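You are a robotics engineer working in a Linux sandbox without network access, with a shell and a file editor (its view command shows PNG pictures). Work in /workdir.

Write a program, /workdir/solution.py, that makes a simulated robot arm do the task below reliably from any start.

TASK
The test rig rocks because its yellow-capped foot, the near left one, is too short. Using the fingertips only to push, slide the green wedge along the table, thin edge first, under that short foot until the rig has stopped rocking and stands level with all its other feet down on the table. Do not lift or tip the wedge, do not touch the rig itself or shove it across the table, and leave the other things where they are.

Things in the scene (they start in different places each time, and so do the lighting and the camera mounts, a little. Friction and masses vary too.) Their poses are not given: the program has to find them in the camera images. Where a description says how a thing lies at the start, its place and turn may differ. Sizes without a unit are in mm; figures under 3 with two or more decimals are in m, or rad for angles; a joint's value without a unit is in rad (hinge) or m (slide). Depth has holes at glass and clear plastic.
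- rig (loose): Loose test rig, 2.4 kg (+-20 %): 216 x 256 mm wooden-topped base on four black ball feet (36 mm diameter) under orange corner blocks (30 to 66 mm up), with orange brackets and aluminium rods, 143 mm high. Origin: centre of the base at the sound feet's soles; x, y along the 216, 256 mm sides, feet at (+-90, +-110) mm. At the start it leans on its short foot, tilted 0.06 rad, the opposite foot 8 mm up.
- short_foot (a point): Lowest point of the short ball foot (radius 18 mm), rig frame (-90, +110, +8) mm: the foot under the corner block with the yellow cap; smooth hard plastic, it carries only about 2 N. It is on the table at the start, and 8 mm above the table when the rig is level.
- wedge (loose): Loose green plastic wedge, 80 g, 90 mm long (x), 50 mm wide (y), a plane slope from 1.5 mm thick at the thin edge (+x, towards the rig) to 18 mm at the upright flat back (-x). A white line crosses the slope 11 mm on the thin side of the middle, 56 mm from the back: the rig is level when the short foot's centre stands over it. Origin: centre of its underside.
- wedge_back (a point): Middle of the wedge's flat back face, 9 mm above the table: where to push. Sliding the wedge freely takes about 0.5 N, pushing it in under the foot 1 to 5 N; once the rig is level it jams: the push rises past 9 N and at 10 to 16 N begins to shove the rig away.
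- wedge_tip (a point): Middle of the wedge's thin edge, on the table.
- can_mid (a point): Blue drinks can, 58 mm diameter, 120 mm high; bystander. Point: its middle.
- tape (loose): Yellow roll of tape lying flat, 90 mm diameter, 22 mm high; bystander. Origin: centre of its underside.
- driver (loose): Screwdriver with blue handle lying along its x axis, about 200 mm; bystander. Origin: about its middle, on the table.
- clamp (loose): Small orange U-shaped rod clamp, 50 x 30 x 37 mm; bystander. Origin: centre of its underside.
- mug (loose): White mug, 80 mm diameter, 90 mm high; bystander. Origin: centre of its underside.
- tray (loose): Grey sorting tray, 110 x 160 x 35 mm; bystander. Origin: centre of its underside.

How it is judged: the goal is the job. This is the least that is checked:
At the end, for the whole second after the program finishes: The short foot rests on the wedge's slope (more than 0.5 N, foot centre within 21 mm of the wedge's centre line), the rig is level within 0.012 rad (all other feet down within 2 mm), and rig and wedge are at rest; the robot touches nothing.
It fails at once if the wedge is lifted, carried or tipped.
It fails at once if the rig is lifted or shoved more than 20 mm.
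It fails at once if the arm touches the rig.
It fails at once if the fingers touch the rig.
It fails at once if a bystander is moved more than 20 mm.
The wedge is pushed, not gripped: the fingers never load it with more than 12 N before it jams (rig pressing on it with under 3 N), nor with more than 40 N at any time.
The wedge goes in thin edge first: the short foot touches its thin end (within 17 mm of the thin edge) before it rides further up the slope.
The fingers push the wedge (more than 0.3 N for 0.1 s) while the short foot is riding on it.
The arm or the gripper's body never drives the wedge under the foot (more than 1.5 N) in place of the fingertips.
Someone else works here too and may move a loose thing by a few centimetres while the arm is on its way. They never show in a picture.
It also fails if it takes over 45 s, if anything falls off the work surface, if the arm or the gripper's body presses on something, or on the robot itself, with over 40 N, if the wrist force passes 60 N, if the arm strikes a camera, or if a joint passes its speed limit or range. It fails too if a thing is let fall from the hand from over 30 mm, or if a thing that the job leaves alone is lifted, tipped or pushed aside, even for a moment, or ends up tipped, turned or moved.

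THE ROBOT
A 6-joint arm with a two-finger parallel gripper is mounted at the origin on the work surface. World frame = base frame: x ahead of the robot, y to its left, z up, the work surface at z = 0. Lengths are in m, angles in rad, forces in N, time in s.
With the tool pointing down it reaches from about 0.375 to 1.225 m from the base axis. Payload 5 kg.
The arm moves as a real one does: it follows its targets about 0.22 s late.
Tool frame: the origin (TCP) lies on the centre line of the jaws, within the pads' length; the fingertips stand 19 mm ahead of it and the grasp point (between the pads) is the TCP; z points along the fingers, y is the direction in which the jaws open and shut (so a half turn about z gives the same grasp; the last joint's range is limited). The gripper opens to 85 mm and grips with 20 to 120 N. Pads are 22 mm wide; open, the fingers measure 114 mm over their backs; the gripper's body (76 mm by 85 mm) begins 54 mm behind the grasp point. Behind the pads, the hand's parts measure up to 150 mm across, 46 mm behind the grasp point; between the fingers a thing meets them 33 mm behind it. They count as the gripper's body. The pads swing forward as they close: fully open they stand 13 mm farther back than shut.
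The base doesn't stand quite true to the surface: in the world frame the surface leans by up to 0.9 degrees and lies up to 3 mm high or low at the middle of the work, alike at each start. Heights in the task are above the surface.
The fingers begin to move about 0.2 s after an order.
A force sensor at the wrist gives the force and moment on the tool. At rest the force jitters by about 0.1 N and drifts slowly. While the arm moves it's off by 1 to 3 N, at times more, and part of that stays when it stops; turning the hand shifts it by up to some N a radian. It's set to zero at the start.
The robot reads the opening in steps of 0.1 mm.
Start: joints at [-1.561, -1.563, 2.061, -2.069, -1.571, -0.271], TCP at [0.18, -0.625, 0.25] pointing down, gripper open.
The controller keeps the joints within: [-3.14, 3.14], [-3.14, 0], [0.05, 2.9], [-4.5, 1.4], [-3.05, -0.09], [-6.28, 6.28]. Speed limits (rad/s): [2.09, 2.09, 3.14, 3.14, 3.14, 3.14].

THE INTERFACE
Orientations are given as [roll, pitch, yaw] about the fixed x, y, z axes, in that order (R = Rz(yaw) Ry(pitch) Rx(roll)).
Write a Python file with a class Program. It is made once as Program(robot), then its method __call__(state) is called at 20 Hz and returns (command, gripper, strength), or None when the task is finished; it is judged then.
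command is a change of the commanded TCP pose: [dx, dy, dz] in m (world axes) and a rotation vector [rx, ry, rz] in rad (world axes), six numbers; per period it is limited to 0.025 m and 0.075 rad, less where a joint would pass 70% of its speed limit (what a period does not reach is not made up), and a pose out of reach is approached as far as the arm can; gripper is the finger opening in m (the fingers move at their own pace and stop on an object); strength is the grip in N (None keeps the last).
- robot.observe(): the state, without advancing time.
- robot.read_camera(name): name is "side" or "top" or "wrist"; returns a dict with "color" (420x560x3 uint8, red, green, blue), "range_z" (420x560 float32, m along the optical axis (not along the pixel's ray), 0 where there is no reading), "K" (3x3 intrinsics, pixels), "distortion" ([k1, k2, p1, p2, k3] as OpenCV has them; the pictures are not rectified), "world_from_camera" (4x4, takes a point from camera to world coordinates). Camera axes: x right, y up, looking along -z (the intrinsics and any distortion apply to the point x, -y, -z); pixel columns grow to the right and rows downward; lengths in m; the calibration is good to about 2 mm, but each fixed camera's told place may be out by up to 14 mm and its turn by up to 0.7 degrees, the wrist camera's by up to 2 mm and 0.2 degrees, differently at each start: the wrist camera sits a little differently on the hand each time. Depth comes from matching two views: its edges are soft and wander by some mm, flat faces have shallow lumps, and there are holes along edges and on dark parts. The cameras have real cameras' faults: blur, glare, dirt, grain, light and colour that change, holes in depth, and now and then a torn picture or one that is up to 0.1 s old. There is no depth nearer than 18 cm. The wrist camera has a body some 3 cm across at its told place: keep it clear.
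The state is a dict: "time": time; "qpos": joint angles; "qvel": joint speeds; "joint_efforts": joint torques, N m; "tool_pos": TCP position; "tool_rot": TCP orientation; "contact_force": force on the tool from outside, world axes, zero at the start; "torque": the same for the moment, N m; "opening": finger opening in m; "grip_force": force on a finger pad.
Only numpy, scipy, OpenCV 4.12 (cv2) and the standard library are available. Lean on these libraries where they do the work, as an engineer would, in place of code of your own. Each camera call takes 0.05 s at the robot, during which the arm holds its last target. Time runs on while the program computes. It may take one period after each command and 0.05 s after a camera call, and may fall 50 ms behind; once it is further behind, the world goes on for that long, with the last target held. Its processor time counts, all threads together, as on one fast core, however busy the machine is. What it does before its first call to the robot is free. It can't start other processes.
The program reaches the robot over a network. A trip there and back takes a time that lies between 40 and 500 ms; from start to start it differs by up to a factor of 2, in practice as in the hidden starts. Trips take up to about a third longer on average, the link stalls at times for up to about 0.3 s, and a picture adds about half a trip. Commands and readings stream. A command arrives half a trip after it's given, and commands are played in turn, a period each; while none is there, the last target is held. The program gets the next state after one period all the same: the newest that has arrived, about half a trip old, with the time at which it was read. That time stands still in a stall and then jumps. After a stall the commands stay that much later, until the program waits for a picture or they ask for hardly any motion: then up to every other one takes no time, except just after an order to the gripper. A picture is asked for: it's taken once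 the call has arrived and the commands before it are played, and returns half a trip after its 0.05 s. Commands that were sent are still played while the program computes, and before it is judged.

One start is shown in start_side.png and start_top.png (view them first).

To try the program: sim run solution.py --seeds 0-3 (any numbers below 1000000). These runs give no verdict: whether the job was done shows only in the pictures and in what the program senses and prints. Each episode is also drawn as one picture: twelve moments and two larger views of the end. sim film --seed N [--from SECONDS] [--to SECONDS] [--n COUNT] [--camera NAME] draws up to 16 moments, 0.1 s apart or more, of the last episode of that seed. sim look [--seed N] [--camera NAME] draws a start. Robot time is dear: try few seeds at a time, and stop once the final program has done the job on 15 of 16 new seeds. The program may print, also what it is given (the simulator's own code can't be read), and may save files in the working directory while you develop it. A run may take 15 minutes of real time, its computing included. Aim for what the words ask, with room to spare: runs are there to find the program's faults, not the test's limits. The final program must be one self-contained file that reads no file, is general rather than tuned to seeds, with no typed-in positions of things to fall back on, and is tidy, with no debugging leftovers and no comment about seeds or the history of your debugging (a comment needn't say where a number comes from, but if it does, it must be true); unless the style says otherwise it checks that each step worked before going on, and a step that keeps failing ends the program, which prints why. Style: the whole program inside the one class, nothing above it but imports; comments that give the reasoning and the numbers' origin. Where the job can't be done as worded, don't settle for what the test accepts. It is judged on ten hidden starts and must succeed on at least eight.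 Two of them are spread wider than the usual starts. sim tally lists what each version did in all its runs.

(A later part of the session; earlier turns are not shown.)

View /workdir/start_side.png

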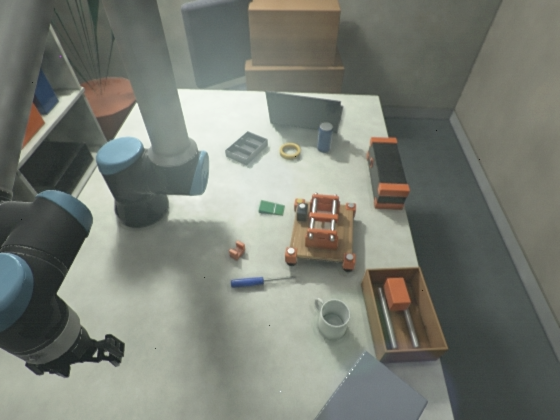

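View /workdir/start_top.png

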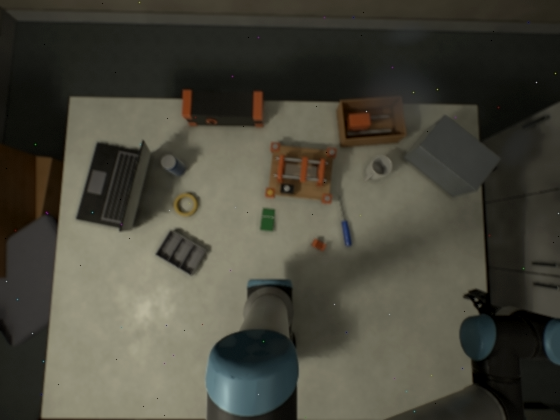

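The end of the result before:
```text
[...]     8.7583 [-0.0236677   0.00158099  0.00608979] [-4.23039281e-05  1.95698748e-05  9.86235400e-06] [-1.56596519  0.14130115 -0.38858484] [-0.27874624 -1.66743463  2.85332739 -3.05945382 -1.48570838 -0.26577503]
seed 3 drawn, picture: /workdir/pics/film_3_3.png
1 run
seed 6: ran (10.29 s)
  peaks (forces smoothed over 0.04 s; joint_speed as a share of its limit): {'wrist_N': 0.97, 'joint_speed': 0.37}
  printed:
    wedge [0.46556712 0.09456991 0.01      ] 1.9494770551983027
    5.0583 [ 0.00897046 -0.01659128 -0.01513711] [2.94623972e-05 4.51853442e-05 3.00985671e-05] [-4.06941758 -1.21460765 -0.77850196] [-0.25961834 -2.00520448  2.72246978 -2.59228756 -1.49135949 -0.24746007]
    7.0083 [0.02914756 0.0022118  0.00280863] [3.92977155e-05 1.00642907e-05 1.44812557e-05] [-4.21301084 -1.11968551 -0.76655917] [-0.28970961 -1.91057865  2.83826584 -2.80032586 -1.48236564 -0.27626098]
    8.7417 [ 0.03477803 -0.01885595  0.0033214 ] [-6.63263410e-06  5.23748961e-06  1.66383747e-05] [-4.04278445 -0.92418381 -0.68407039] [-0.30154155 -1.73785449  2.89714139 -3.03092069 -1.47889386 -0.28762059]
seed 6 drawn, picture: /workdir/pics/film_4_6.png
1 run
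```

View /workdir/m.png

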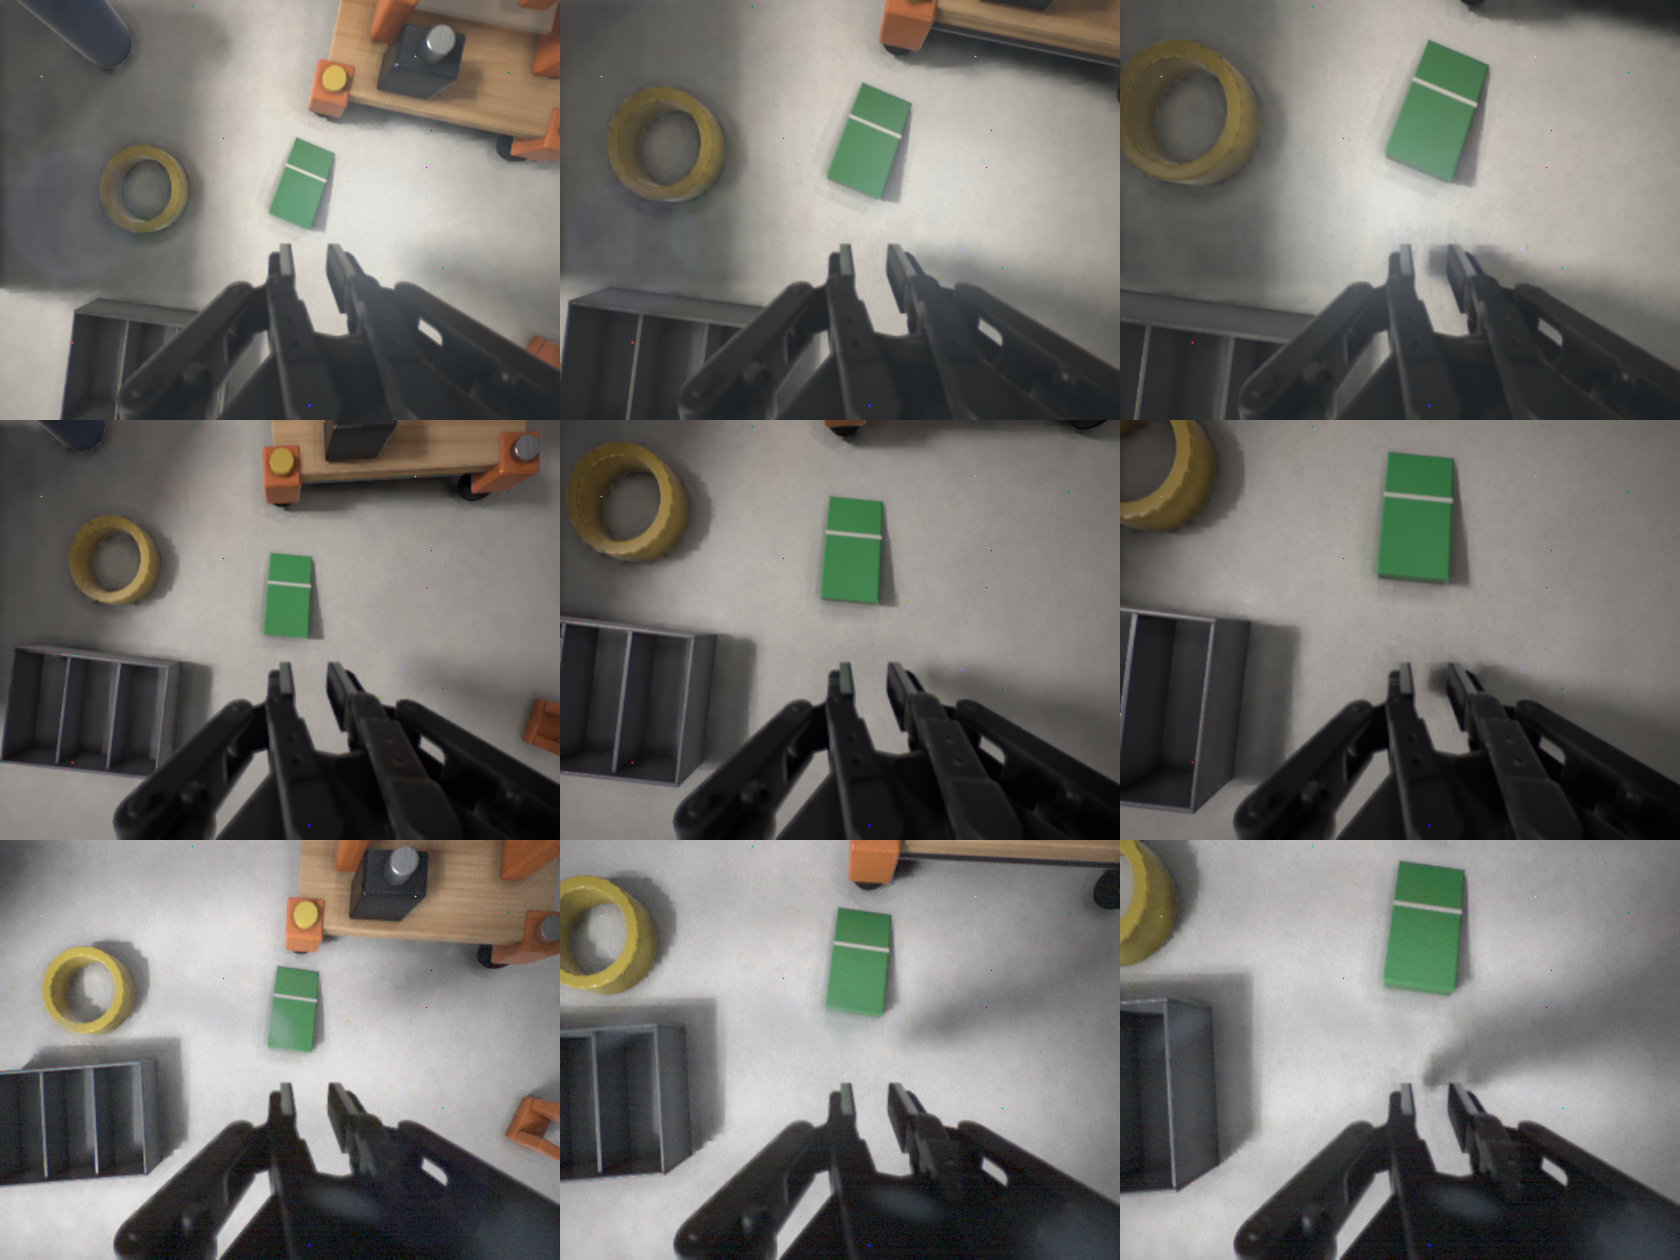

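```bash
cd /workdir; cat > a1.py <<'E'
import cv2,numpy as np,pickle
np.set_printoptions(precision=4,suppress=True,linewidth=150)
def cloud(c):
    K=c['K'];T=c['world_from_camera'];v,u=np.mgrid[:420,:560]
    d=np.stack([(u-K[0,2])/K[0,0],-(v-K[1,2])/K[1,1],-np.ones(u.shape)],-1)@T[:3,:3].T
    return T[:3,3]+d*c['range_z'][...,None],d
rows=[]
for i in range(3):
    L,tr=pickle.load(open(f'd/q{i}.pk','rb'));row=[]
    for k in (0,2,3,4,5):
        c=L[k][1];P,d=cloud(c);ok=c['range_z']>0
        m=ok&(abs(P[...,2])<0.03)&(abs(P[...,0]-0.5)<0.15)&(abs(P[...,1]-0.1)<0.2)
        Q=P[m];A=np.c_[Q[:,0]-0.5,Q[:,1]-0.1,np.ones(len(Q))];w=np.ones(len(Q),bool)
        for t in (0.01,0.005,0.003,0.002,0.002):
            co=np.linalg.lstsq(A[w],Q[w,2],rcond=None)[0];w=abs(A@co-Q[:,2])<t
        h=P[...,2]-(co[0]*(P[...,0]-0.5)+co[1]*(P[...,1]-0.1)+co[2])
        print(i,k,co,w.mean(),(A@co-Q[:,2])[w].std(),c['K'][[0,1,0,1],[0,1,2,2]],c['distortion'])
        hsv=cv2.cvtColor(c['color'],cv2.COLOR_RGB2HSV)
        y=(hsv[...,0]>19)&(hsv[...,0]<35)&(hsv[...,1]>90)&(h>0.045)&ok
        if y.sum()>30 and k>0:
            y=cv2.erode(y.astype('uint8'),np.ones((5,5)))>0
            print('   cap',y.sum(),np.median(P[y],0),np.median(h[y]),np.median(hsv[y],0))
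        if k in(2,4):
            im=cv2.applyColorMap(np.clip((h+0.005)/0.085*255,0,255).astype('uint8'),cv2.COLORMAP_TURBO);im[~ok]=0;row.append(im)
    row.append(cv2.resize(L[2][1]['color'][0:180,230:470,::-1],(560,420),interpolation=cv2.INTER_CUBIC))
    rows.append(np.hstack(row))
cv2.imwrite('m.png',np.vstack(rows))
print(tr[::4])
E
python3 a1.py
```

View /workdir/m.png

```bash
cd /workdir; for s in $(seq 10 33); do sim look --seed $s --camera top; done >/dev/null; python3 -c "
import cv2,numpy as np
ims=[cv2.imread(f'pics/look_{i}.png')[120:290,170:370] for i in range(8,32)]
ims=[cv2.resize(np.clip(i*(150/np.median(i)),0,255).astype('uint8'),None,fx=1.6,fy=1.6,interpolation=cv2.INTER_CUBIC) for i in ims]
cv2.imwrite('m2.png',np.vstack([np.hstack(ims[k:k+6]) for k in range(0,24,6)]))"
```

View /workdir/m2.png

```text
0 0 [0.008 0.009 0.013] 0.2880274015257668 0.001143361562603381 [304.605  304.605  287.2525 210.515 ] [0. 0. 0. 0. 0.]
0 2 [0.0026 0.007  0.0031] 0.9024187811240219 0.0007652424194814306 [235.41 252.28 274.18 207.4 ] [0. 0. 0. 0. 0.]
   cap 285 [0.6107 0.1217 0.0672] 0.06358717054218468 [ 22. 140. 213.]
0 3 [0.0026 0.0069 0.0031] 0.9038878720086774 0.0007670634936295998 [235.41 252.28 274.18 207.4 ] [0. 0. 0. 0. 0.]
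   cap 258 [0.6105 0.1218 0.0672] 0.06363041255614675 [ 22. 140. 213.]
0 4 [0.0025 0.0071 0.0029] 0.9200664797311099 0.0006886987620524552 [235.41 252.28 274.18 207.4 ] [0. 0. 0. 0. 0.]
0 5 [0.0095 0.0039 0.0018] 0.9995390855457227 0.00047082709500086107 [235.41 252.28 274.18 207.4 ] [0. 0. 0. 0. 0.]
1 0 [-0.0009  0.0003  0.0088] 0.2697543651968038 0.0011615792587945017 [304.605  304.605  287.2525 210.515 ] [0. 0. 0. 0. 0.]
1 2 [0.0013 0.0097 0.0038] 0.8759716457718255 0.0007730533592514366 [235.41 252.28 274.18 207.4 ] [0. 0. 0. 0. 0.]
   cap 224 [0.6115 0.11   0.0678] 0.0637477271079124 [ 21. 155. 173.]
1 3 [0.0014 0.0097 0.0038] 0.8730708392116626 0.0007692842925489988 [235.41 252.28 274.18 207.4 ] [0. 0. 0. 0. 0.]
   cap 258 [0.6108 0.1091 0.0679] 0.0638657801540124 [ 21. 155. 173.]
1 4 [0.0012 0.0098 0.0038] 0.8650228947861167 0.0006939750147266552 [235.41 252.28 274.18 207.4 ] [0. 0. 0. 0. 0.]
1 5 [0.007  0.0062 0.0028] 0.99956612914889 0.0004931750288621514 [235.41 252.28 274.18 207.4 ] [0. 0. 0. 0. 0.]
2 0 [-0.0004  0.0048  0.0015] 0.282798833819242 0.0011424032081687211 [304.605  304.605  287.2525 210.515 ] [0. 0. 0. 0. 0.]
2 2 [0.001  0.0091 0.0039] 0.887690899315596 0.000768806684717167 [235.41 252.28 274.18 207.4 ] [0. 0. 0. 0. 0.]
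   cap 327 [0.5562 0.0886 0.0677] 0.06384574080378205 [ 24. 134. 208.]
2 3 [0.001  0.0091 0.0039] 0.8875824031898948 0.0007681574188842158 [235.41 252.28 274.18 207.4 ] [0. 0. 0. 0. 0.]
   cap 278 [0.5561 0.0892 0.0678] 0.06389377099982793 [ 24. 136. 204.]
2 4 [0.0011 0.0091 0.0039] 0.8867336176457101 0.0006907652594542999 [235.41 252.28 274.18 207.4 ] [0. 0. 0. 0. 0.]
2 5 [0.0068 0.0056 0.0031] 0.9993815708101422 0.0004948990435247998 [235.41 252.28 274.18 207.4 ] [0. 0. 0. 0. 0.]
[[ 0.      0.1801 -0.6246  0.2504  0.1802 -0.6242  0.2503  0.      0.      0.    ]
 [ 0.5083  0.1801 -0.6245  0.2503  0.1828 -0.6159  0.249   0.0356 -0.0722 -0.1192]
 [ 0.7083  0.1809 -0.622   0.25    0.1886 -0.5974  0.2462 -0.0132 -0.4513  0.2388]
 [ 0.9083  0.1844 -0.611   0.2482  0.1972 -0.57    0.242   0.5189 -0.4281 -0.2401]
 [ 0.95    0.1855 -0.6075  0.2477  0.2082 -0.5349  0.2366 -0.4664  1.0367 -0.9036]
 [ 1.3083  0.1961 -0.5737  0.2426  0.2213 -0.4933  0.2302  0.3986 -0.0159  0.0773]
 [ 1.5083  0.202  -0.5551  0.2398  0.236  -0.4464  0.223  -1.7218 -1.9761  0.549 ]
 [ 1.7083  0.2131 -0.5199  0.2346  0.252  -0.3954  0.2152 -2.6792  0.4093 -0.0691]
 [ 1.9083  0.2268 -0.4768  0.2281  0.2688 -0.3415  0.2069 -1.8509  0.0226  0.2268]
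 [ 2.1083  0.242  -0.4285  0.2209  0.2863 -0.286   0.1984 -1.4892 -0.0812 -0.6263]
 [ 2.3083  0.2585 -0.3765  0.213   0.3038 -0.23    0.1898 -1.3905  1.0483  0.1693]
 [ 2.5     0.275  -0.3244  0.205   0.3211 -0.1748  0.1813 -0.9698 -2.0363  1.189 ]
 [ 2.7083  0.2933 -0.2665  0.196   0.3378 -0.1215  0.1732 -1.6802  0.8898 -2.7659]
 [ 2.9083  0.311  -0.211   0.1873  0.3535 -0.0715  0.1655 -4.3684  0.1283 -1.9056]
 [ 3.1083  0.3282 -0.1567  0.1787  0.3678 -0.0258  0.1585 -2.7728  0.6392 -0.0966]
 [ 3.3083  0.3445 -0.1048  0.1705  0.3804  0.0143  0.1523 -3.6769  0.3067 -0.8114]
 [ 3.5083  0.3596 -0.0565  0.1631  0.3908  0.0476  0.1472 -1.6849 -0.5436 -2.4749]
 [ 3.7083  0.373  -0.0129  0.1564  0.3988  0.0729  0.1433 -4.1126 -0.6743 -0.9647]
 [ 3.9083  0.3846  0.0249  0.1507  0.4038  0.0889  0.1409 -4.0373  0.3565 -1.391 ]
 [ 4.1083  0.3939  0.0555  0.146   0.4056  0.0946  0.14   -5.0424 -1.6338 -1.1707]
 [ 4.3083  0.4006  0.0777  0.1426  0.4056  0.0946  0.14   -3.9013  0.1957 -0.4464]
 [ 4.5     0.4042  0.09    0.1407  0.4056  0.0946  0.14   -3.8982 -1.3965 -0.9966]
 [ 4.7083  0.4054  0.0939  0.1401  0.4056  0.0946  0.14   -4.3218 -1.1352 -0.5694]
 [ 4.9     0.4055  0.0945  0.14    0.4056  0.0946  0.14   -3.9996 -1.0525 -0.9376]
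 [ 5.5083  0.4056  0.0946  0.14    0.4037  0.0946  0.1362 -4.3944 -1.3761 -0.9086]
 [ 5.7083  0.4054  0.0945  0.1395  0.3923  0.0946  0.1135 -3.953  -1.1489 -0.431 ]
 [ 5.9083  0.4006  0.0945  0.1297  0.3796  0.0946  0.0881 -3.8349 -1.0222 -0.2199]
 [ 6.1     0.3904  0.0944  0.1085  0.3756  0.0946  0.08   -5.3901 -1.5228  0.2427]
 [ 6.3083  0.3795  0.0945  0.0872  0.3756  0.0946  0.08   -4.5874 -1.2378 -1.3693]
 [ 6.5083  0.3761  0.0946  0.081   0.3756  0.0946  0.08   -4.0177 -0.87   -1.1705]
 [ 6.7083  0.3757  0.0946  0.0801  0.3756  0.0946  0.08   -4.133  -1.1041 -0.6627]
 [ 6.9083  0.3756  0.0946  0.08    0.3756  0.0946  0.08   -4.0754 -1.2831 -0.9354]
 [ 7.2833  0.3756  0.0946  0.08    0.3742  0.0946  0.0746 -3.8968 -1.3426 -0.7355]
 [ 7.5     0.3754  0.0946  0.0789  0.37    0.0946  0.0577 -3.9289 -1.4663 -0.8443]
 [ 7.6917  0.3732  0.0945  0.0698  0.3662  0.0946  0.0425 -3.4108 -0.8033 -0.4473]
 [ 7.9     0.3693  0.0945  0.0538  0.3656  0.0946  0.04   -4.1263 -1.3063 -0.29  ]
 [ 8.0917  0.3665  0.0945  0.0432  0.3656  0.0946  0.04   -4.1192 -1.811  -1.3127]
 [ 8.3     0.3657  0.0946  0.0404  0.3656  0.0946  0.04   -4.1214 -1.2375 -1.0567]
 [ 8.5     0.3656  0.0946  0.04    0.3656  0.0946  0.04   -4.0672 -0.9685 -0.9189]
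 [ 8.7     0.3656  0.0946  0.04    0.3656  0.0946  0.04   -3.8494 -1.0927 -0.5374]]
```

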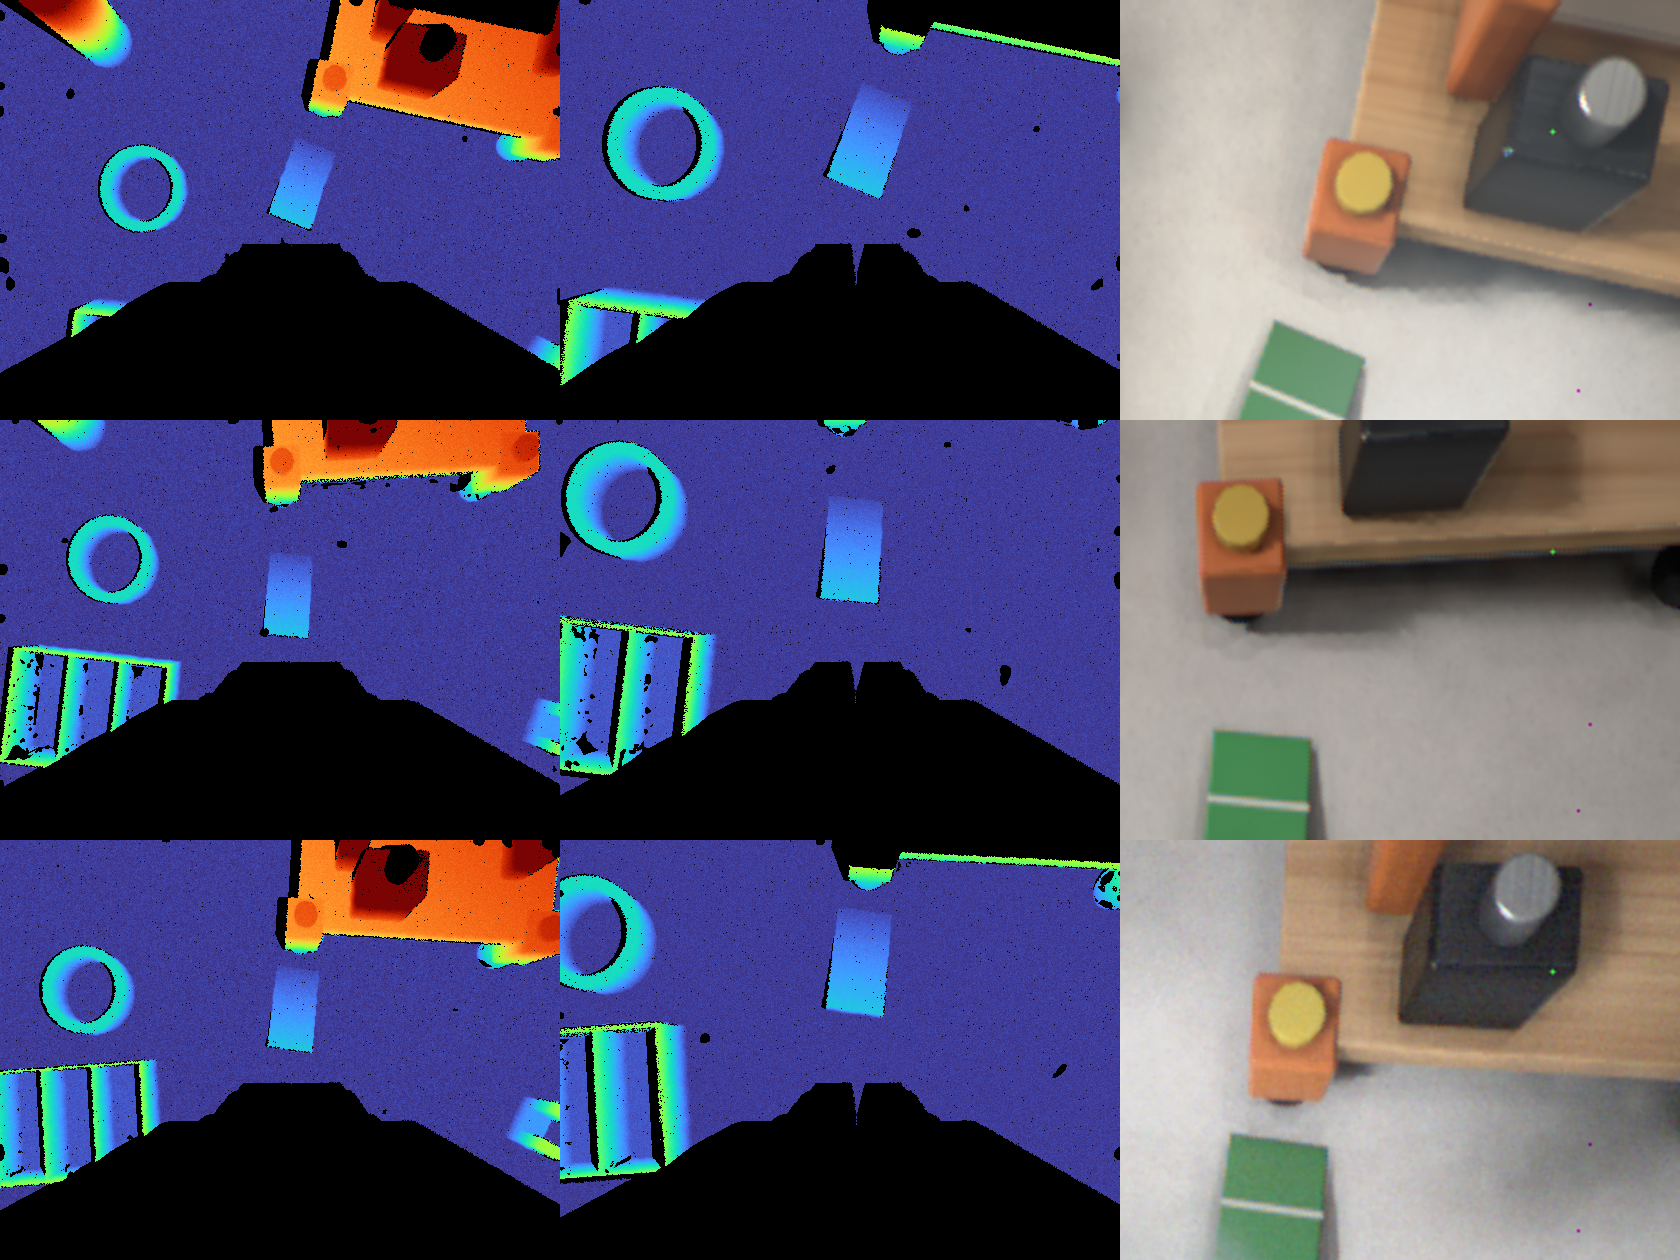

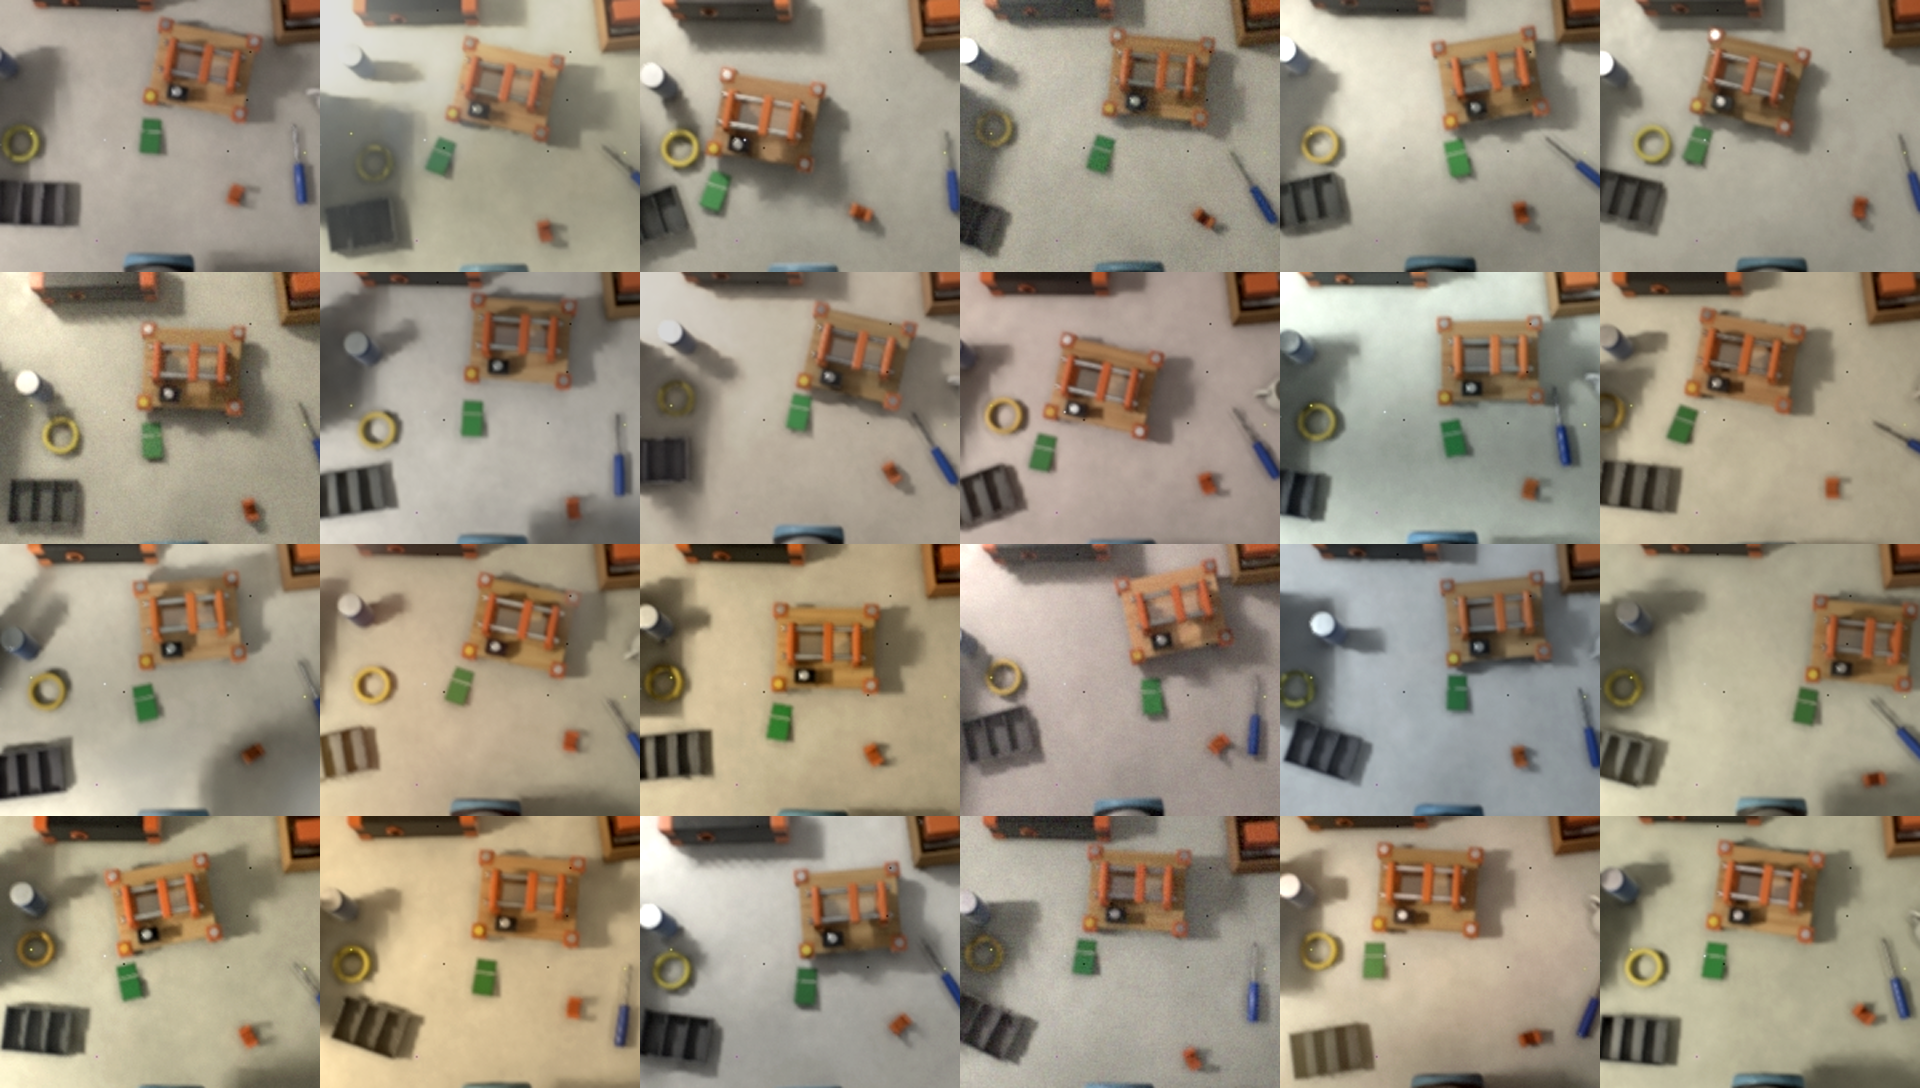

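```bash
cd /workdir; cat > solution.py <<'E'
import cv2
import numpy as np
from scipy.optimize import least_squares
from scipy.spatial.transform import Rotation


class Program:
    """Pushes the green wedge under the rig's short foot until the rig stands level.

    A fixed camera finds the wedge roughly. From then on the program looks down with the
    wrist camera, makes the one push that the picture calls for, and looks again:
      - wedge far to one side of the foot: push it sideways with the back of a finger;
      - wedge short of the foot: push it up to the foot, on a slant that lines it up;
      - wedge lined up: push it in until the wrist feels it jam;
      - foot over the white line and cap at its level height: done.
    Pushes on the back face use both fingertips, held apart, so the wedge cannot swivel.

    A wedge pose is (x, y, yaw) of the middle of its back face; "along" runs from there to
    the thin edge and "across" to the left. Units are m, rad, N and s.
    """

    class Failure(Exception):
        """A step that did not work and cannot be put right."""

    PERIOD = 0.05
    LAST_START = 38.0       # no new push after this time: 45 s are allowed

    # Wedge and rig, from the task's description.
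    LENGTH, WIDTH, THICK, THIN = 0.090, 0.050, 0.018, 0.0015
    LINE = 0.056            # along: the foot stands here when the rig is level
    FOOT_RISE = 0.008
    BALANCE = 0.034         # along: near the centroid of the wedge's side (32 mm)
    # The yellow cap, measured in the wrist camera's pictures while the rig leans.
    CAP_RADIUS, CAP_LOW = 0.011, 0.064
    # Leaning 0.06 rad about its diagonal, the rig carries the cap (46 mm above the ball's
    # centre) 2.7 mm outward of the foot: (along, across).
    CAP_LEAN = np.array([-0.0021, 0.0017])

    # Hand. Tip and pad sizes are from the robot's description.
    TIP, HALF_PAD = 0.019, 0.011
    FINGER = 0.0145         # greatest thickness: (114 - 85) / 2 mm
    FINGER_END = 0.007      # thickness at the tip
    SPREAD = 0.028          # opening that puts both tips on the 50 mm back face
    # Leaning the hand back keeps its body and camera off the rig. At 12 degrees with the
    # tips 4 mm up, their front edge meets the back face at about its middle, 9 mm up.
    TILT, LEAST_TILT, SKIM = np.radians(12), np.radians(3), 0.004
    # Leaning also folds the elbow, which meets its limit when the wrist, about 0.29 m up
    # the tool's axis, comes within about 0.29 m of the base axis.
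    WRIST_LENGTH, WRIST_RADIUS = 0.29, 0.305

    # Pushing.
    LOOK_HEIGHT = 0.105     # of the tips: wedge and cap both in view, and within depth range
    PASS_HEIGHT = 0.040     # of the tips: clear of the wedge, the tape and the tray
    STANDOFF = 0.008        # the tips come down this far from the wedge
    STAGE = 0.104           # along: the ball meets the thin edge at 97 mm, so 7 mm short
    SLANT = 0.45            # across per along at which the wedge stays flat on both tips
    SLANT_IN = 0.12         # the same with the foot dragging on the slope
    AIM = 0.008             # across: allowed on going in, against the 21 mm that would do
    JAM_FORCE = 7.0         # over the 5 N of going in, under the 10 N that shove the rig

    def __init__(self, robot):
        self.robot = robot
        self.state = None
        self.position = self.rotation = None    # the commanded TCP pose
        self.opening = self.SPREAD
        self.tilt = self.TILT
        self.table = np.zeros(3)                # its height is table . (x, y, 1)
        self.steps = self.job()

    def __call__(self, state):
        self.state = state
        try:
            return next(self.steps), self.opening, None
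        except StopIteration:
            return None

    # ------------------------------------------------------------------ the job

    def job(self):
        self.adopt_measured_pose()
        try:
            yield from self.level_rig()
        except self.Failure as failure:
            print(f"Stopped: {failure}.")
            self.adopt_measured_pose()
            if self.position[2] < self.LOOK_HEIGHT:
                away = self.rotation.apply([-0.004, 0.0, 0.0])
                yield from self.glide(self.position + away, self.rotation, 0.05)
                yield from self.glide(self.position + [0, 0, 0.06], self.rotation, 0.15)

    def level_rig(self):
        wedge = self.find_wedge_from_afar()
        while True:
            wedge, foot, rise, clutter = yield from self.survey(wedge)
            along, across = self.to_wedge(wedge, foot)
            print(f"{self.state['time']:.1f} s: foot {along * 1e3:.1f} mm along, "
                  f"{across * 1e3:.1f} mm across, raised {rise * 1e3:.1f} mm")
            # 1 mm at the foot is 0.007 rad of lean, and about what depth resolves.
            if rise > self.FOOT_RISE - 0.001 and along < self.LINE + 0.004:
                if abs(across) > 0.018:
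                    raise self.Failure("the rig is level but the foot is at the wedge's edge")
                print("The rig stands level on the wedge.")
                return
            if self.state["time"] > self.LAST_START:
                raise self.Failure("no time is left for another push")

            run_up = max(along - self.STAGE, 0.0)
            riding = along < self.LENGTH and abs(across) < 0.018
            if riding or (run_up < 0.012 and abs(across) < self.AIM):
                wedge = yield from self.push_in(wedge, foot)
            elif abs(across) < self.SLANT * run_up + self.AIM - 0.002:
                wedge = yield from self.push_up(wedge, run_up, across)
            elif along > self.LENGTH + 0.007:
                wedge = yield from self.push_sideways(wedge, across, clutter)
            else:
                raise self.Failure("the wedge lies beside the foot, too far in to line up")

    def survey(self, wedge):
        """Looks down on wedge and rig; returns wedge, foot, the foot's rise and clutter."""
        # Later tries shift the view, for a cap that is out of the picture or in glare.
        for along, across, higher in ((0.005, 0, 0), (0.005, 0, 0.05), (-0.02, 0.04, 0.08),
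                                      (-0.02, -0.04, 0.08)):
            self.opening = self.SPREAD
            self.choose_tilt(wedge)
            yield from self.move(wedge, along, across, self.LOOK_HEIGHT + higher, 0.35)
            yield from self.settle()
            for _ in range(2):
                view = self.look("wrist")
                if not self.fit_table(view, wedge):
                    continue
                seen = self.fit_wedge(view, wedge[2])
                if seen is None:
                    continue
                wedge = seen
                cap = self.measure_cap(view, wedge)
                if cap is None:
                    break
                points = view["points"][view["has_depth"]]
                clutter = points[points[:, 2] - self.table_at(points) > 0.008, :2]
                return (wedge, *cap, clutter)
        raise self.Failure("the wrist camera does not show both the wedge and the yellow cap")

    def land(self, wedge, along, across):
        """Sets the tips down beside the wedge, if a last look finds it where it was.

        Returns whether they are down, and the wedge's pose.
        """
        yield from self.move(wedge, along, across, self.PASS_HEIGHT, 0.15)
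        yield from self.settle()
        seen = self.track_wedge(wedge)[0]
        if np.linalg.norm(seen[:2] - wedge[:2]) > 0.004 or abs(seen[2] - wedge[2]) > 0.06:
            print("The wedge has been moved; looking again.")
            return False, seen
        yield from self.move(seen, along, across, self.SKIM, 0.08)
        yield from self.settle()
        return True, seen

    def leave(self, wedge, along, across):
        """Backs the tips off the wedge before raising them, so they cannot lift it."""
        yield from self.move(wedge, along, across, self.SKIM, 0.04)
        yield from self.move(wedge, along, across, self.PASS_HEIGHT, 0.15)

    def push_up(self, wedge, along, across):
        """Pushes the free wedge to just short of the foot."""
        down, wedge = yield from self.land(wedge, -self.STANDOFF, 0.0)
        if down:
            limit = self.SLANT * along
            goal = self.shifted(wedge, along, np.clip(across, -limit, limit))
            yield from self.move(wedge, 0.0, 0.0, self.SKIM, 0.03)
            yield from self.move(goal, 0.0, 0.0, self.SKIM, 0.04)
            yield from self.leave(goal, -self.STANDOFF, 0.0)
            wedge = goal
        return wedge

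    def push_sideways(self, wedge, across, clutter):
        """Slides the wedge across with the flat back of a finger, at its balance point."""
        side = -np.sign(across)
        along = self.BALANCE + self.HALF_PAD
        touch = side * (self.WIDTH / 2 + self.FINGER_END)
        start = touch + side * self.STANDOFF
        near = self.to_wedge(wedge, clutter) - [self.BALANCE, start + side * 0.006]
        if np.sum((abs(near[:, 0]) < self.HALF_PAD + 0.005) & (abs(near[:, 1]) < 0.014)) > 20:
            raise self.Failure("there is no room for the fingers beside the wedge")
        self.opening = 0.0
        down, wedge = yield from self.land(wedge, along, start)
        if down:
            wedge = self.shifted(wedge, 0.0, across)
            yield from self.move(wedge, along, touch, self.SKIM, 0.04)
            yield from self.leave(wedge, along, start)
        return wedge

    def push_in(self, wedge, foot):
        """Pushes the wedge under the foot: most of the way by sight, the rest by feel."""
        down, wedge = yield from self.land(wedge, -self.STANDOFF, 0.0)
        if not down:
            return wedge
        zero = yield from self.resting_force()
        along, across = self.to_wedge(wedge, foot)
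        stroke = max(along - self.LINE - 0.006, 0.0)
        limit = self.SLANT_IN * stroke
        hand = self.shifted(wedge, stroke, np.clip(across, -limit, limit))
        yield from self.move(wedge, 0.0, 0.0, self.SKIM, 0.03)
        yield from self.move(hand, 0.0, 0.0, self.SKIM, 0.025)
        yield from self.settle()

        wedge, view = self.track_wedge(hand)
        rise = self.FOOT_RISE - 0.001
        cap = self.find_cap(view, wedge, self.CAP_LOW + rise)
        if cap is not None:
            foot = self.foot_under(cap, rise, wedge)
        along, across = self.to_wedge(wedge, foot)
        print("mid", self.state["time"], along, across, self.to_wedge(hand, wedge[:2]), wedge[2] - hand[2], cap)
        travel = yield from self.creep(hand, along - self.LINE, zero)
        yield from self.leave(hand, travel - self.STANDOFF, 0.0)
        return self.shifted(wedge, travel, 0.0)

    def creep(self, hand, expected, zero):
        """Pushes on slowly until the wedge jams; returns how far the tips were sent."""
        forward = self.axes(hand[2])[0]
        travel = 0.0
        while travel < expected + 0.003:
            if (zero - self.state["contact_force"])[:2] @ forward > self.JAM_FORCE:
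                break
            travel += self.PERIOD * (0.004 if travel < expected - 0.002 else 0.0012)
            yield self.step_to(*self.tool_pose(hand, travel, 0.0, self.SKIM))
        print("creep", self.state["time"], travel, expected)
        return travel

    # ------------------------------------------------------------------ geometry

    @staticmethod
    def axes(yaw):
        """Rows: the along and across directions in the world."""
        return np.array([[np.cos(yaw), np.sin(yaw)], [-np.sin(yaw), np.cos(yaw)]])

    def to_wedge(self, wedge, points):
        return (points - wedge[:2]) @ self.axes(wedge[2]).T

    def shifted(self, wedge, along, across):
        return np.append(wedge[:2] + np.array([along, across]) @ self.axes(wedge[2]), wedge[2])

    def table_at(self, points):
        return points[..., :2] @ self.table[:2] + self.table[2]

    def foot_under(self, cap, rise, wedge):
        """The wedge's heading stands in for the rig's: 20 degrees off costs only 1 mm."""
        lean = np.clip(1 - rise / self.FOOT_RISE, 0, 1)
        return cap - lean * self.CAP_LEAN @ self.axes(wedge[2])

    def choose_tilt(self, wedge):
        """Leans the hand back as far as wanted, or as far as the elbow allows."""
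        for self.tilt in np.linspace(self.TILT, self.LEAST_TILT, 10):
            position, rotation = self.tool_pose(wedge, -self.STANDOFF, 0.0, self.SKIM)
            wrist = position + rotation.apply([0, 0, -self.WRIST_LENGTH])
            if np.hypot(*wrist[:2]) > self.WRIST_RADIUS:
                return

    def tool_pose(self, wedge, along, across, height):
        """TCP pose with the tips' front edge at (along, across), their rear edge at height."""
        sin, cos = np.sin(self.tilt), np.cos(self.tilt)
        place = self.shifted(wedge, along - self.TIP * sin - self.HALF_PAD * cos, across)[:2]
        z = self.table_at(place) + height + self.TIP * cos + self.HALF_PAD * sin
        return np.append(place, z), Rotation.from_euler("xyz", [np.pi, -self.tilt, wedge[2]])

    # ------------------------------------------------------------------ motion

    def adopt_measured_pose(self):
        self.position = np.array(self.state["tool_pos"])
        self.rotation = Rotation.from_euler("xyz", self.state["tool_rot"])

    def step_to(self, position, rotation):
        command = np.append(position - self.position,
                            (rotation * self.rotation.inv()).as_rotvec())
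        self.position, self.rotation = position, rotation
        return command

    def move(self, wedge, along, across, height, speed):
        yield from self.glide(*self.tool_pose(wedge, along, across, height), speed)

    def glide(self, position, rotation, speed):
        """Straight move that eases in and out; speed is its peak, 1.5 times its mean."""
        start, start_rotation = self.position, self.rotation
        turn = (rotation * start_rotation.inv()).as_rotvec()
        duration = 1.5 * max(np.linalg.norm(position - start) / speed, np.linalg.norm(turn) / 0.8)
        count = max(int(np.ceil(duration / self.PERIOD)), 2)
        for share in np.arange(1, count + 1) / count:
            share = share * share * (3 - 2 * share)
            yield self.step_to(start + share * (position - start),
                               Rotation.from_rotvec(share * turn) * start_rotation)

    def settle(self):
        """Holds until the arm reports that it has arrived and the fingers are set."""
        for _ in range(round(3.0 / self.PERIOD)):
            if (np.linalg.norm(self.state["tool_pos"] - self.position) < 0.0007
                    and abs(self.state["opening"] - self.opening) < 0.003):
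                return
            yield np.zeros(6)
        raise self.Failure("the arm does not reach the pose it was sent to")

    def resting_force(self):
        """The sensor's offset, which changes with every move, so is taken anew."""
        readings = []
        for _ in range(6):
            yield np.zeros(6)
            readings.append(self.state["contact_force"])
        return np.median(readings, axis=0)

    # ------------------------------------------------------------------ seeing

    def look(self, camera):
        """A rectified picture, white-balanced on the table, with its rays and 3D points."""
        shot = self.robot.read_camera(camera)
        matrix, pose = np.array(shot["K"]), np.array(shot["world_from_camera"])
        rows, columns = shot["range_z"].shape
        maps = cv2.initUndistortRectifyMap(matrix, np.array(shot["distortion"], float), None,
                                           matrix, (columns, rows), cv2.CV_32FC1)
        colour = cv2.remap(cv2.medianBlur(shot["color"], 3), *maps, cv2.INTER_LINEAR)
        colour = cv2.GaussianBlur(colour.astype(np.float32), (3, 3), 0)
        depth = cv2.remap(shot["range_z"], *maps, cv2.INTER_NEAREST)

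        eye = pose[:3, 3]
        to_ray = pose[:3, :3] @ np.diag([1.0, -1.0, -1.0]) @ np.linalg.inv(matrix)
        u, v = np.meshgrid(np.arange(columns), np.arange(rows))
        rays = np.dstack([u, v, np.ones_like(u)]) @ to_ray.T
        points = eye + rays * depth[..., None]

        # The table is grey and fills the brighter half of what is not known to be off it.
        sample = colour[::4, ::4][((depth == 0) | (abs(points[..., 2]) < 0.03))[::4, ::4]]
        white = np.median(sample[sample[:, 1] >= np.median(sample[:, 1])], axis=0)
        return {"colour": colour / np.maximum(white, 1).astype(np.float32), "eye": eye,
                "rays": rays, "to_pixel": np.linalg.inv(to_ray), "points": points,
                "has_depth": depth > 0}

    def project(self, view, places, heights):
        """Pixels of the points at the given heights above the table."""
        points = np.concatenate([places, (self.table_at(places) + heights)[..., None]], -1)
        pixels = (points - view["eye"]) @ view["to_pixel"].T
        return pixels[..., :2] / pixels[..., 2:]

    def fit_table(self, view, wedge):
        points = view["points"][::5, ::5][view["has_depth"][::5, ::5]]
        points = points[(np.linalg.norm(points[:, :2] - wedge[:2], axis=1) < 0.2)
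                        & (abs(points[:, 2]) < 0.02)]
        if len(points) < 300:
            return False
        design = np.column_stack([points[:, :2], np.ones(len(points))])
        fit = least_squares(lambda plane: design @ plane - points[:, 2],
                            [0, 0, np.median(points[:, 2])], jac=lambda plane: design.copy(),
                            loss="cauchy", f_scale=0.001)
        if np.mean(abs(fit.fun) < 0.002) < 0.5:
            return False
        self.table = fit.x
        return True

    def green_patch(self, view, heading):
        """The wedge's outline in pixels and a rough pose, facing nearest to heading."""
        red, green, blue = cv2.split(view["colour"])
        greenness = (green - np.maximum(red, blue)) / (green + 0.1)
        mask = cv2.morphologyEx(np.uint8(greenness > 0.11), cv2.MORPH_OPEN, np.ones((3, 3)))
        mask = cv2.morphologyEx(mask, cv2.MORPH_CLOSE, np.ones((11, 11)))   # the white line
        best, best_area = None, 0.3 * self.LENGTH * self.WIDTH   # the rig can hide half of it
        for outline in cv2.findContours(mask, cv2.RETR_EXTERNAL, cv2.CHAIN_APPROX_NONE)[0]:
            outline = outline[:, 0]
            rays = view["rays"][outline[:, 1], outline[:, 0]]
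            drop = self.THICK / 2 - view["eye"][2]
            places = np.float32(view["eye"][:2] + rays[:, :2] * drop / rays[:, 2:])
            area = cv2.contourArea(places)
            in_reach = 0.3 < np.linalg.norm(places.mean(axis=0)) < 1.225
            if in_reach and best_area < area < 1.8 * self.LENGTH * self.WIDTH:
                best, best_area = (outline, places), area
        if best is None:
            return None
        outline, places = best
        angle = np.radians(cv2.minAreaRect(places * 1000)[2])
        yaw = heading + (angle - heading + np.pi / 4) % (np.pi / 2) - np.pi / 4
        local = places @ self.axes(yaw).T
        back = [local[:, 0].min(), (local[:, 1].min() + local[:, 1].max()) / 2]
        return outline, np.append(back @ self.axes(yaw), yaw)

    def find_wedge_from_afar(self):
        """The short foot is a near one, so the wedge points roughly ahead of the robot."""
        for camera in ("top", "side", "top", "side"):
            patch = self.green_patch(self.look(camera), 0.0)
            if patch is not None:
                return patch[1]
        raise self.Failure("neither fixed camera shows the wedge")

    def fit_wedge(self, view, heading):
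        """Fits the silhouette of the wedge's known shape to the green outline."""
        patch = self.green_patch(view, heading)
        if patch is None:
            return None
        outline, guess = patch
        corners = np.array([(along, across, height)
                            for along, top in ((0, self.THICK), (self.LENGTH, self.THIN))
                            for across in (-self.WIDTH / 2, self.WIDTH / 2)
                            for height in (0, top)])

        def misfit(pose):
            pixels = self.project(view, pose[:2] + corners[:, :2] @ self.axes(pose[2]),
                                  corners[:, 2])
            hull = pixels[cv2.convexHull(np.float32(pixels), returnPoints=False)[:, 0]]
            edges = np.roll(hull, -1, axis=0) - hull
            normals = edges[:, ::-1] * [1, -1] / np.linalg.norm(edges, axis=1)[:, None]
            return (outline @ normals.T - np.sum(hull * normals, axis=1)).max(axis=1)

        # The robust loss ignores stretches where the rig, a finger or glare cuts in.
        fit = least_squares(misfit, guess, loss="cauchy", f_scale=1.0, x_scale=[1, 1, 20],
                            max_nfev=40)
        sound = np.mean(abs(fit.fun) < 2.0) > 0.55 and np.mean(fit.fun > 3.0) < 0.05
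        return fit.x if sound else None

    def track_wedge(self, wedge):
        for _ in range(3):
            view = self.look("wrist")
            seen = self.fit_wedge(view, wedge[2])
            if seen is not None:
                return seen, view
        raise self.Failure("the wedge is no longer in sight")

    def find_cap(self, view, wedge, height):
        """Finds a yellow disc with an orange rim in a plan view drawn at the cap's height."""
        cell = 0.0005
        grid = np.dstack(np.meshgrid(np.arange(0.02, 0.26, cell), np.arange(-0.11, 0.11, cell)))
        places = wedge[:2] + grid @ self.axes(wedge[2])
        pixels = np.float32(self.project(view, places, height))
        red, green, blue = cv2.split(cv2.remap(view["colour"], pixels, None, cv2.INTER_LINEAR))
        warm = red - blue > 0.15 * red + 0.03
        # Where green lies between blue and red: about 0.3 for orange, 0.5 wood, 0.75 yellow.
        hue = (green - blue) / np.maximum(red - blue, 0.01)
        yellow = np.float32(warm * np.clip((hue - 0.5) / 0.15, 0, 1))
        orange = np.float32(warm & (hue < 0.5))

        radius = cell * np.hypot(*np.mgrid[-32:33, -32:33])
        disc = np.float32(radius < self.CAP_RADIUS)
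        rim = np.float32((radius >= self.CAP_RADIUS) & (radius < self.CAP_RADIUS + 0.004))
        score = (cv2.filter2D(yellow, -1, disc / disc.sum())
                 * cv2.filter2D(orange, -1, rim / rim.sum()))
        _, peak, _, (column, row) = cv2.minMaxLoc(score)
        if peak < 0.4:
            return None
        near = np.linalg.norm(places - places[row, column], axis=-1) < self.CAP_RADIUS + 0.002
        return np.average(places[near], axis=0, weights=yellow[near])

    def measure_cap(self, view, wedge):
        """The foot's place and, from the cap's height in depth, how far it has risen."""
        height = self.CAP_LOW + self.FOOT_RISE / 2
        cap = self.find_cap(view, wedge, height)
        if cap is None:
            return None
        points = view["points"][view["has_depth"]]
        heights = points[:, 2] - self.table_at(points)
        top = heights[(np.linalg.norm(points[:, :2] - cap, axis=1) < 0.006)
                      & (abs(heights - height) < 0.012)]
        if len(top) < 15:
            return None
        # Slide the cap along its line of sight to the height that was measured.
        above = view["eye"][2] - self.table_at(cap)
        cap = view["eye"][:2] + (cap - view["eye"][:2]) * (above - np.median(top)) / (above - height)
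        rise = np.median(top) - self.CAP_LOW
        return self.foot_under(cap, rise, wedge), rise
E
cat > a2.py <<'E'
import cv2,numpy as np,pickle,time
from solution import Program
np.set_printoptions(precision=4,suppress=True,linewidth=150)
class Rb:
    def read_camera(s,n): return s.c
for i in range(3):
    L,tr=pickle.load(open(f'd/q{i}.pk','rb'));r=Rb();p=Program(r)
    for k,(n,c,st) in enumerate(L):
        r.c=c;t=time.process_time();v=p.look(n);t1=time.process_time()
        if n!='wrist':
            w=p.green_patch(v,0)[1];print(n,w);continue
        if k<4:p.fit_table(v,w)
        t2=time.process_time();w=p.fit_wedge(v,w[2]);t3=time.process_time();cap=p.measure_cap(v,w);t4=time.process_time()
        print(k,w,cap,cap and p.to_wedge(w,cap[0]),p.table,np.diff([t,t1,t2,t3,t4]))
E
OMP_NUM_THREADS=1 python3 a2.py
```

```text
top [ 0.4992  0.1668 -0.4331]
side [ 0.5     0.178  -0.5507]
2 [ 0.4871  0.1604 -0.3505] (array([0.6122, 0.1195]), np.float64(-0.0005088140927619889)) [0.1315 0.0045] [0.0022 0.007  0.0014] [0.0233 0.0046 0.0123 0.0649]
3 [ 0.4871  0.1604 -0.3517] (array([0.6122, 0.1194]), np.float64(-0.0006044173547075232)) [0.1316 0.0046] [0.0025 0.0068 0.0012] [0.0187 0.0033 0.0131 0.0628]
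4 [ 0.4881  0.1596 -0.3471] None None [0.0025 0.0068 0.0012] [0.0204 0.     0.0162 0.0483]
5 [ 0.4895  0.1587 -0.3623] None None [0.0025 0.0068 0.0012] [0.0193 0.     0.0119 0.0469]
top [ 0.4605  0.0978 -0.1288]
side [ 0.4695  0.0933 -0.0789]
2 [ 0.4595  0.1035 -0.0864] (array([0.6123, 0.107 ]), np.float64(-0.0002805769908383049)) [0.1519 0.0166] [0.0007 0.0099 0.0025] [0.0232 0.0038 0.0067 0.0635]
3 [ 0.4596  0.1035 -0.0866] (array([0.6123, 0.107 ]), np.float64(-0.0003022156341662696)) [0.1519 0.0167] [0.001  0.0101 0.0023] [0.0199 0.0039 0.0069 0.061 ]
4 [ 0.4604  0.1032 -0.0874] None None [0.001  0.0101 0.0023] [0.0212 0.     0.0116 0.0461]
5 [ 0.4593  0.1031 -0.0875] None None [0.001  0.0101 0.0023] [0.0199 0.     0.0106 0.0484]
top [ 0.4376  0.0955 -0.0518]
side [ 0.451   0.1231 -0.2882]
2 [ 0.4411  0.1003 -0.1265] (array([0.5581, 0.0865]), np.float64(-0.0003321698139742424)) [0.1178 0.001 ] [0.0007 0.009  0.0027] [0.0258 0.0036 0.0084 0.0626]
3 [ 0.441   0.1003 -0.1239] (array([0.558 , 0.0865]), np.float64(-0.00021170402722917037)) [0.1178 0.0008] [0.0005 0.0093 0.0028] [0.0205 0.004  0.0085 0.0668]
4 [ 0.4406  0.1003 -0.1256] None None [0.0005 0.0093 0.0028] [0.0206 0.     0.0114 0.0457]
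5 [ 0.4416  0.1002 -0.1308] None None [0.0005 0.0093 0.0028] [0.0196 0.     0.0216 0.0464]
```

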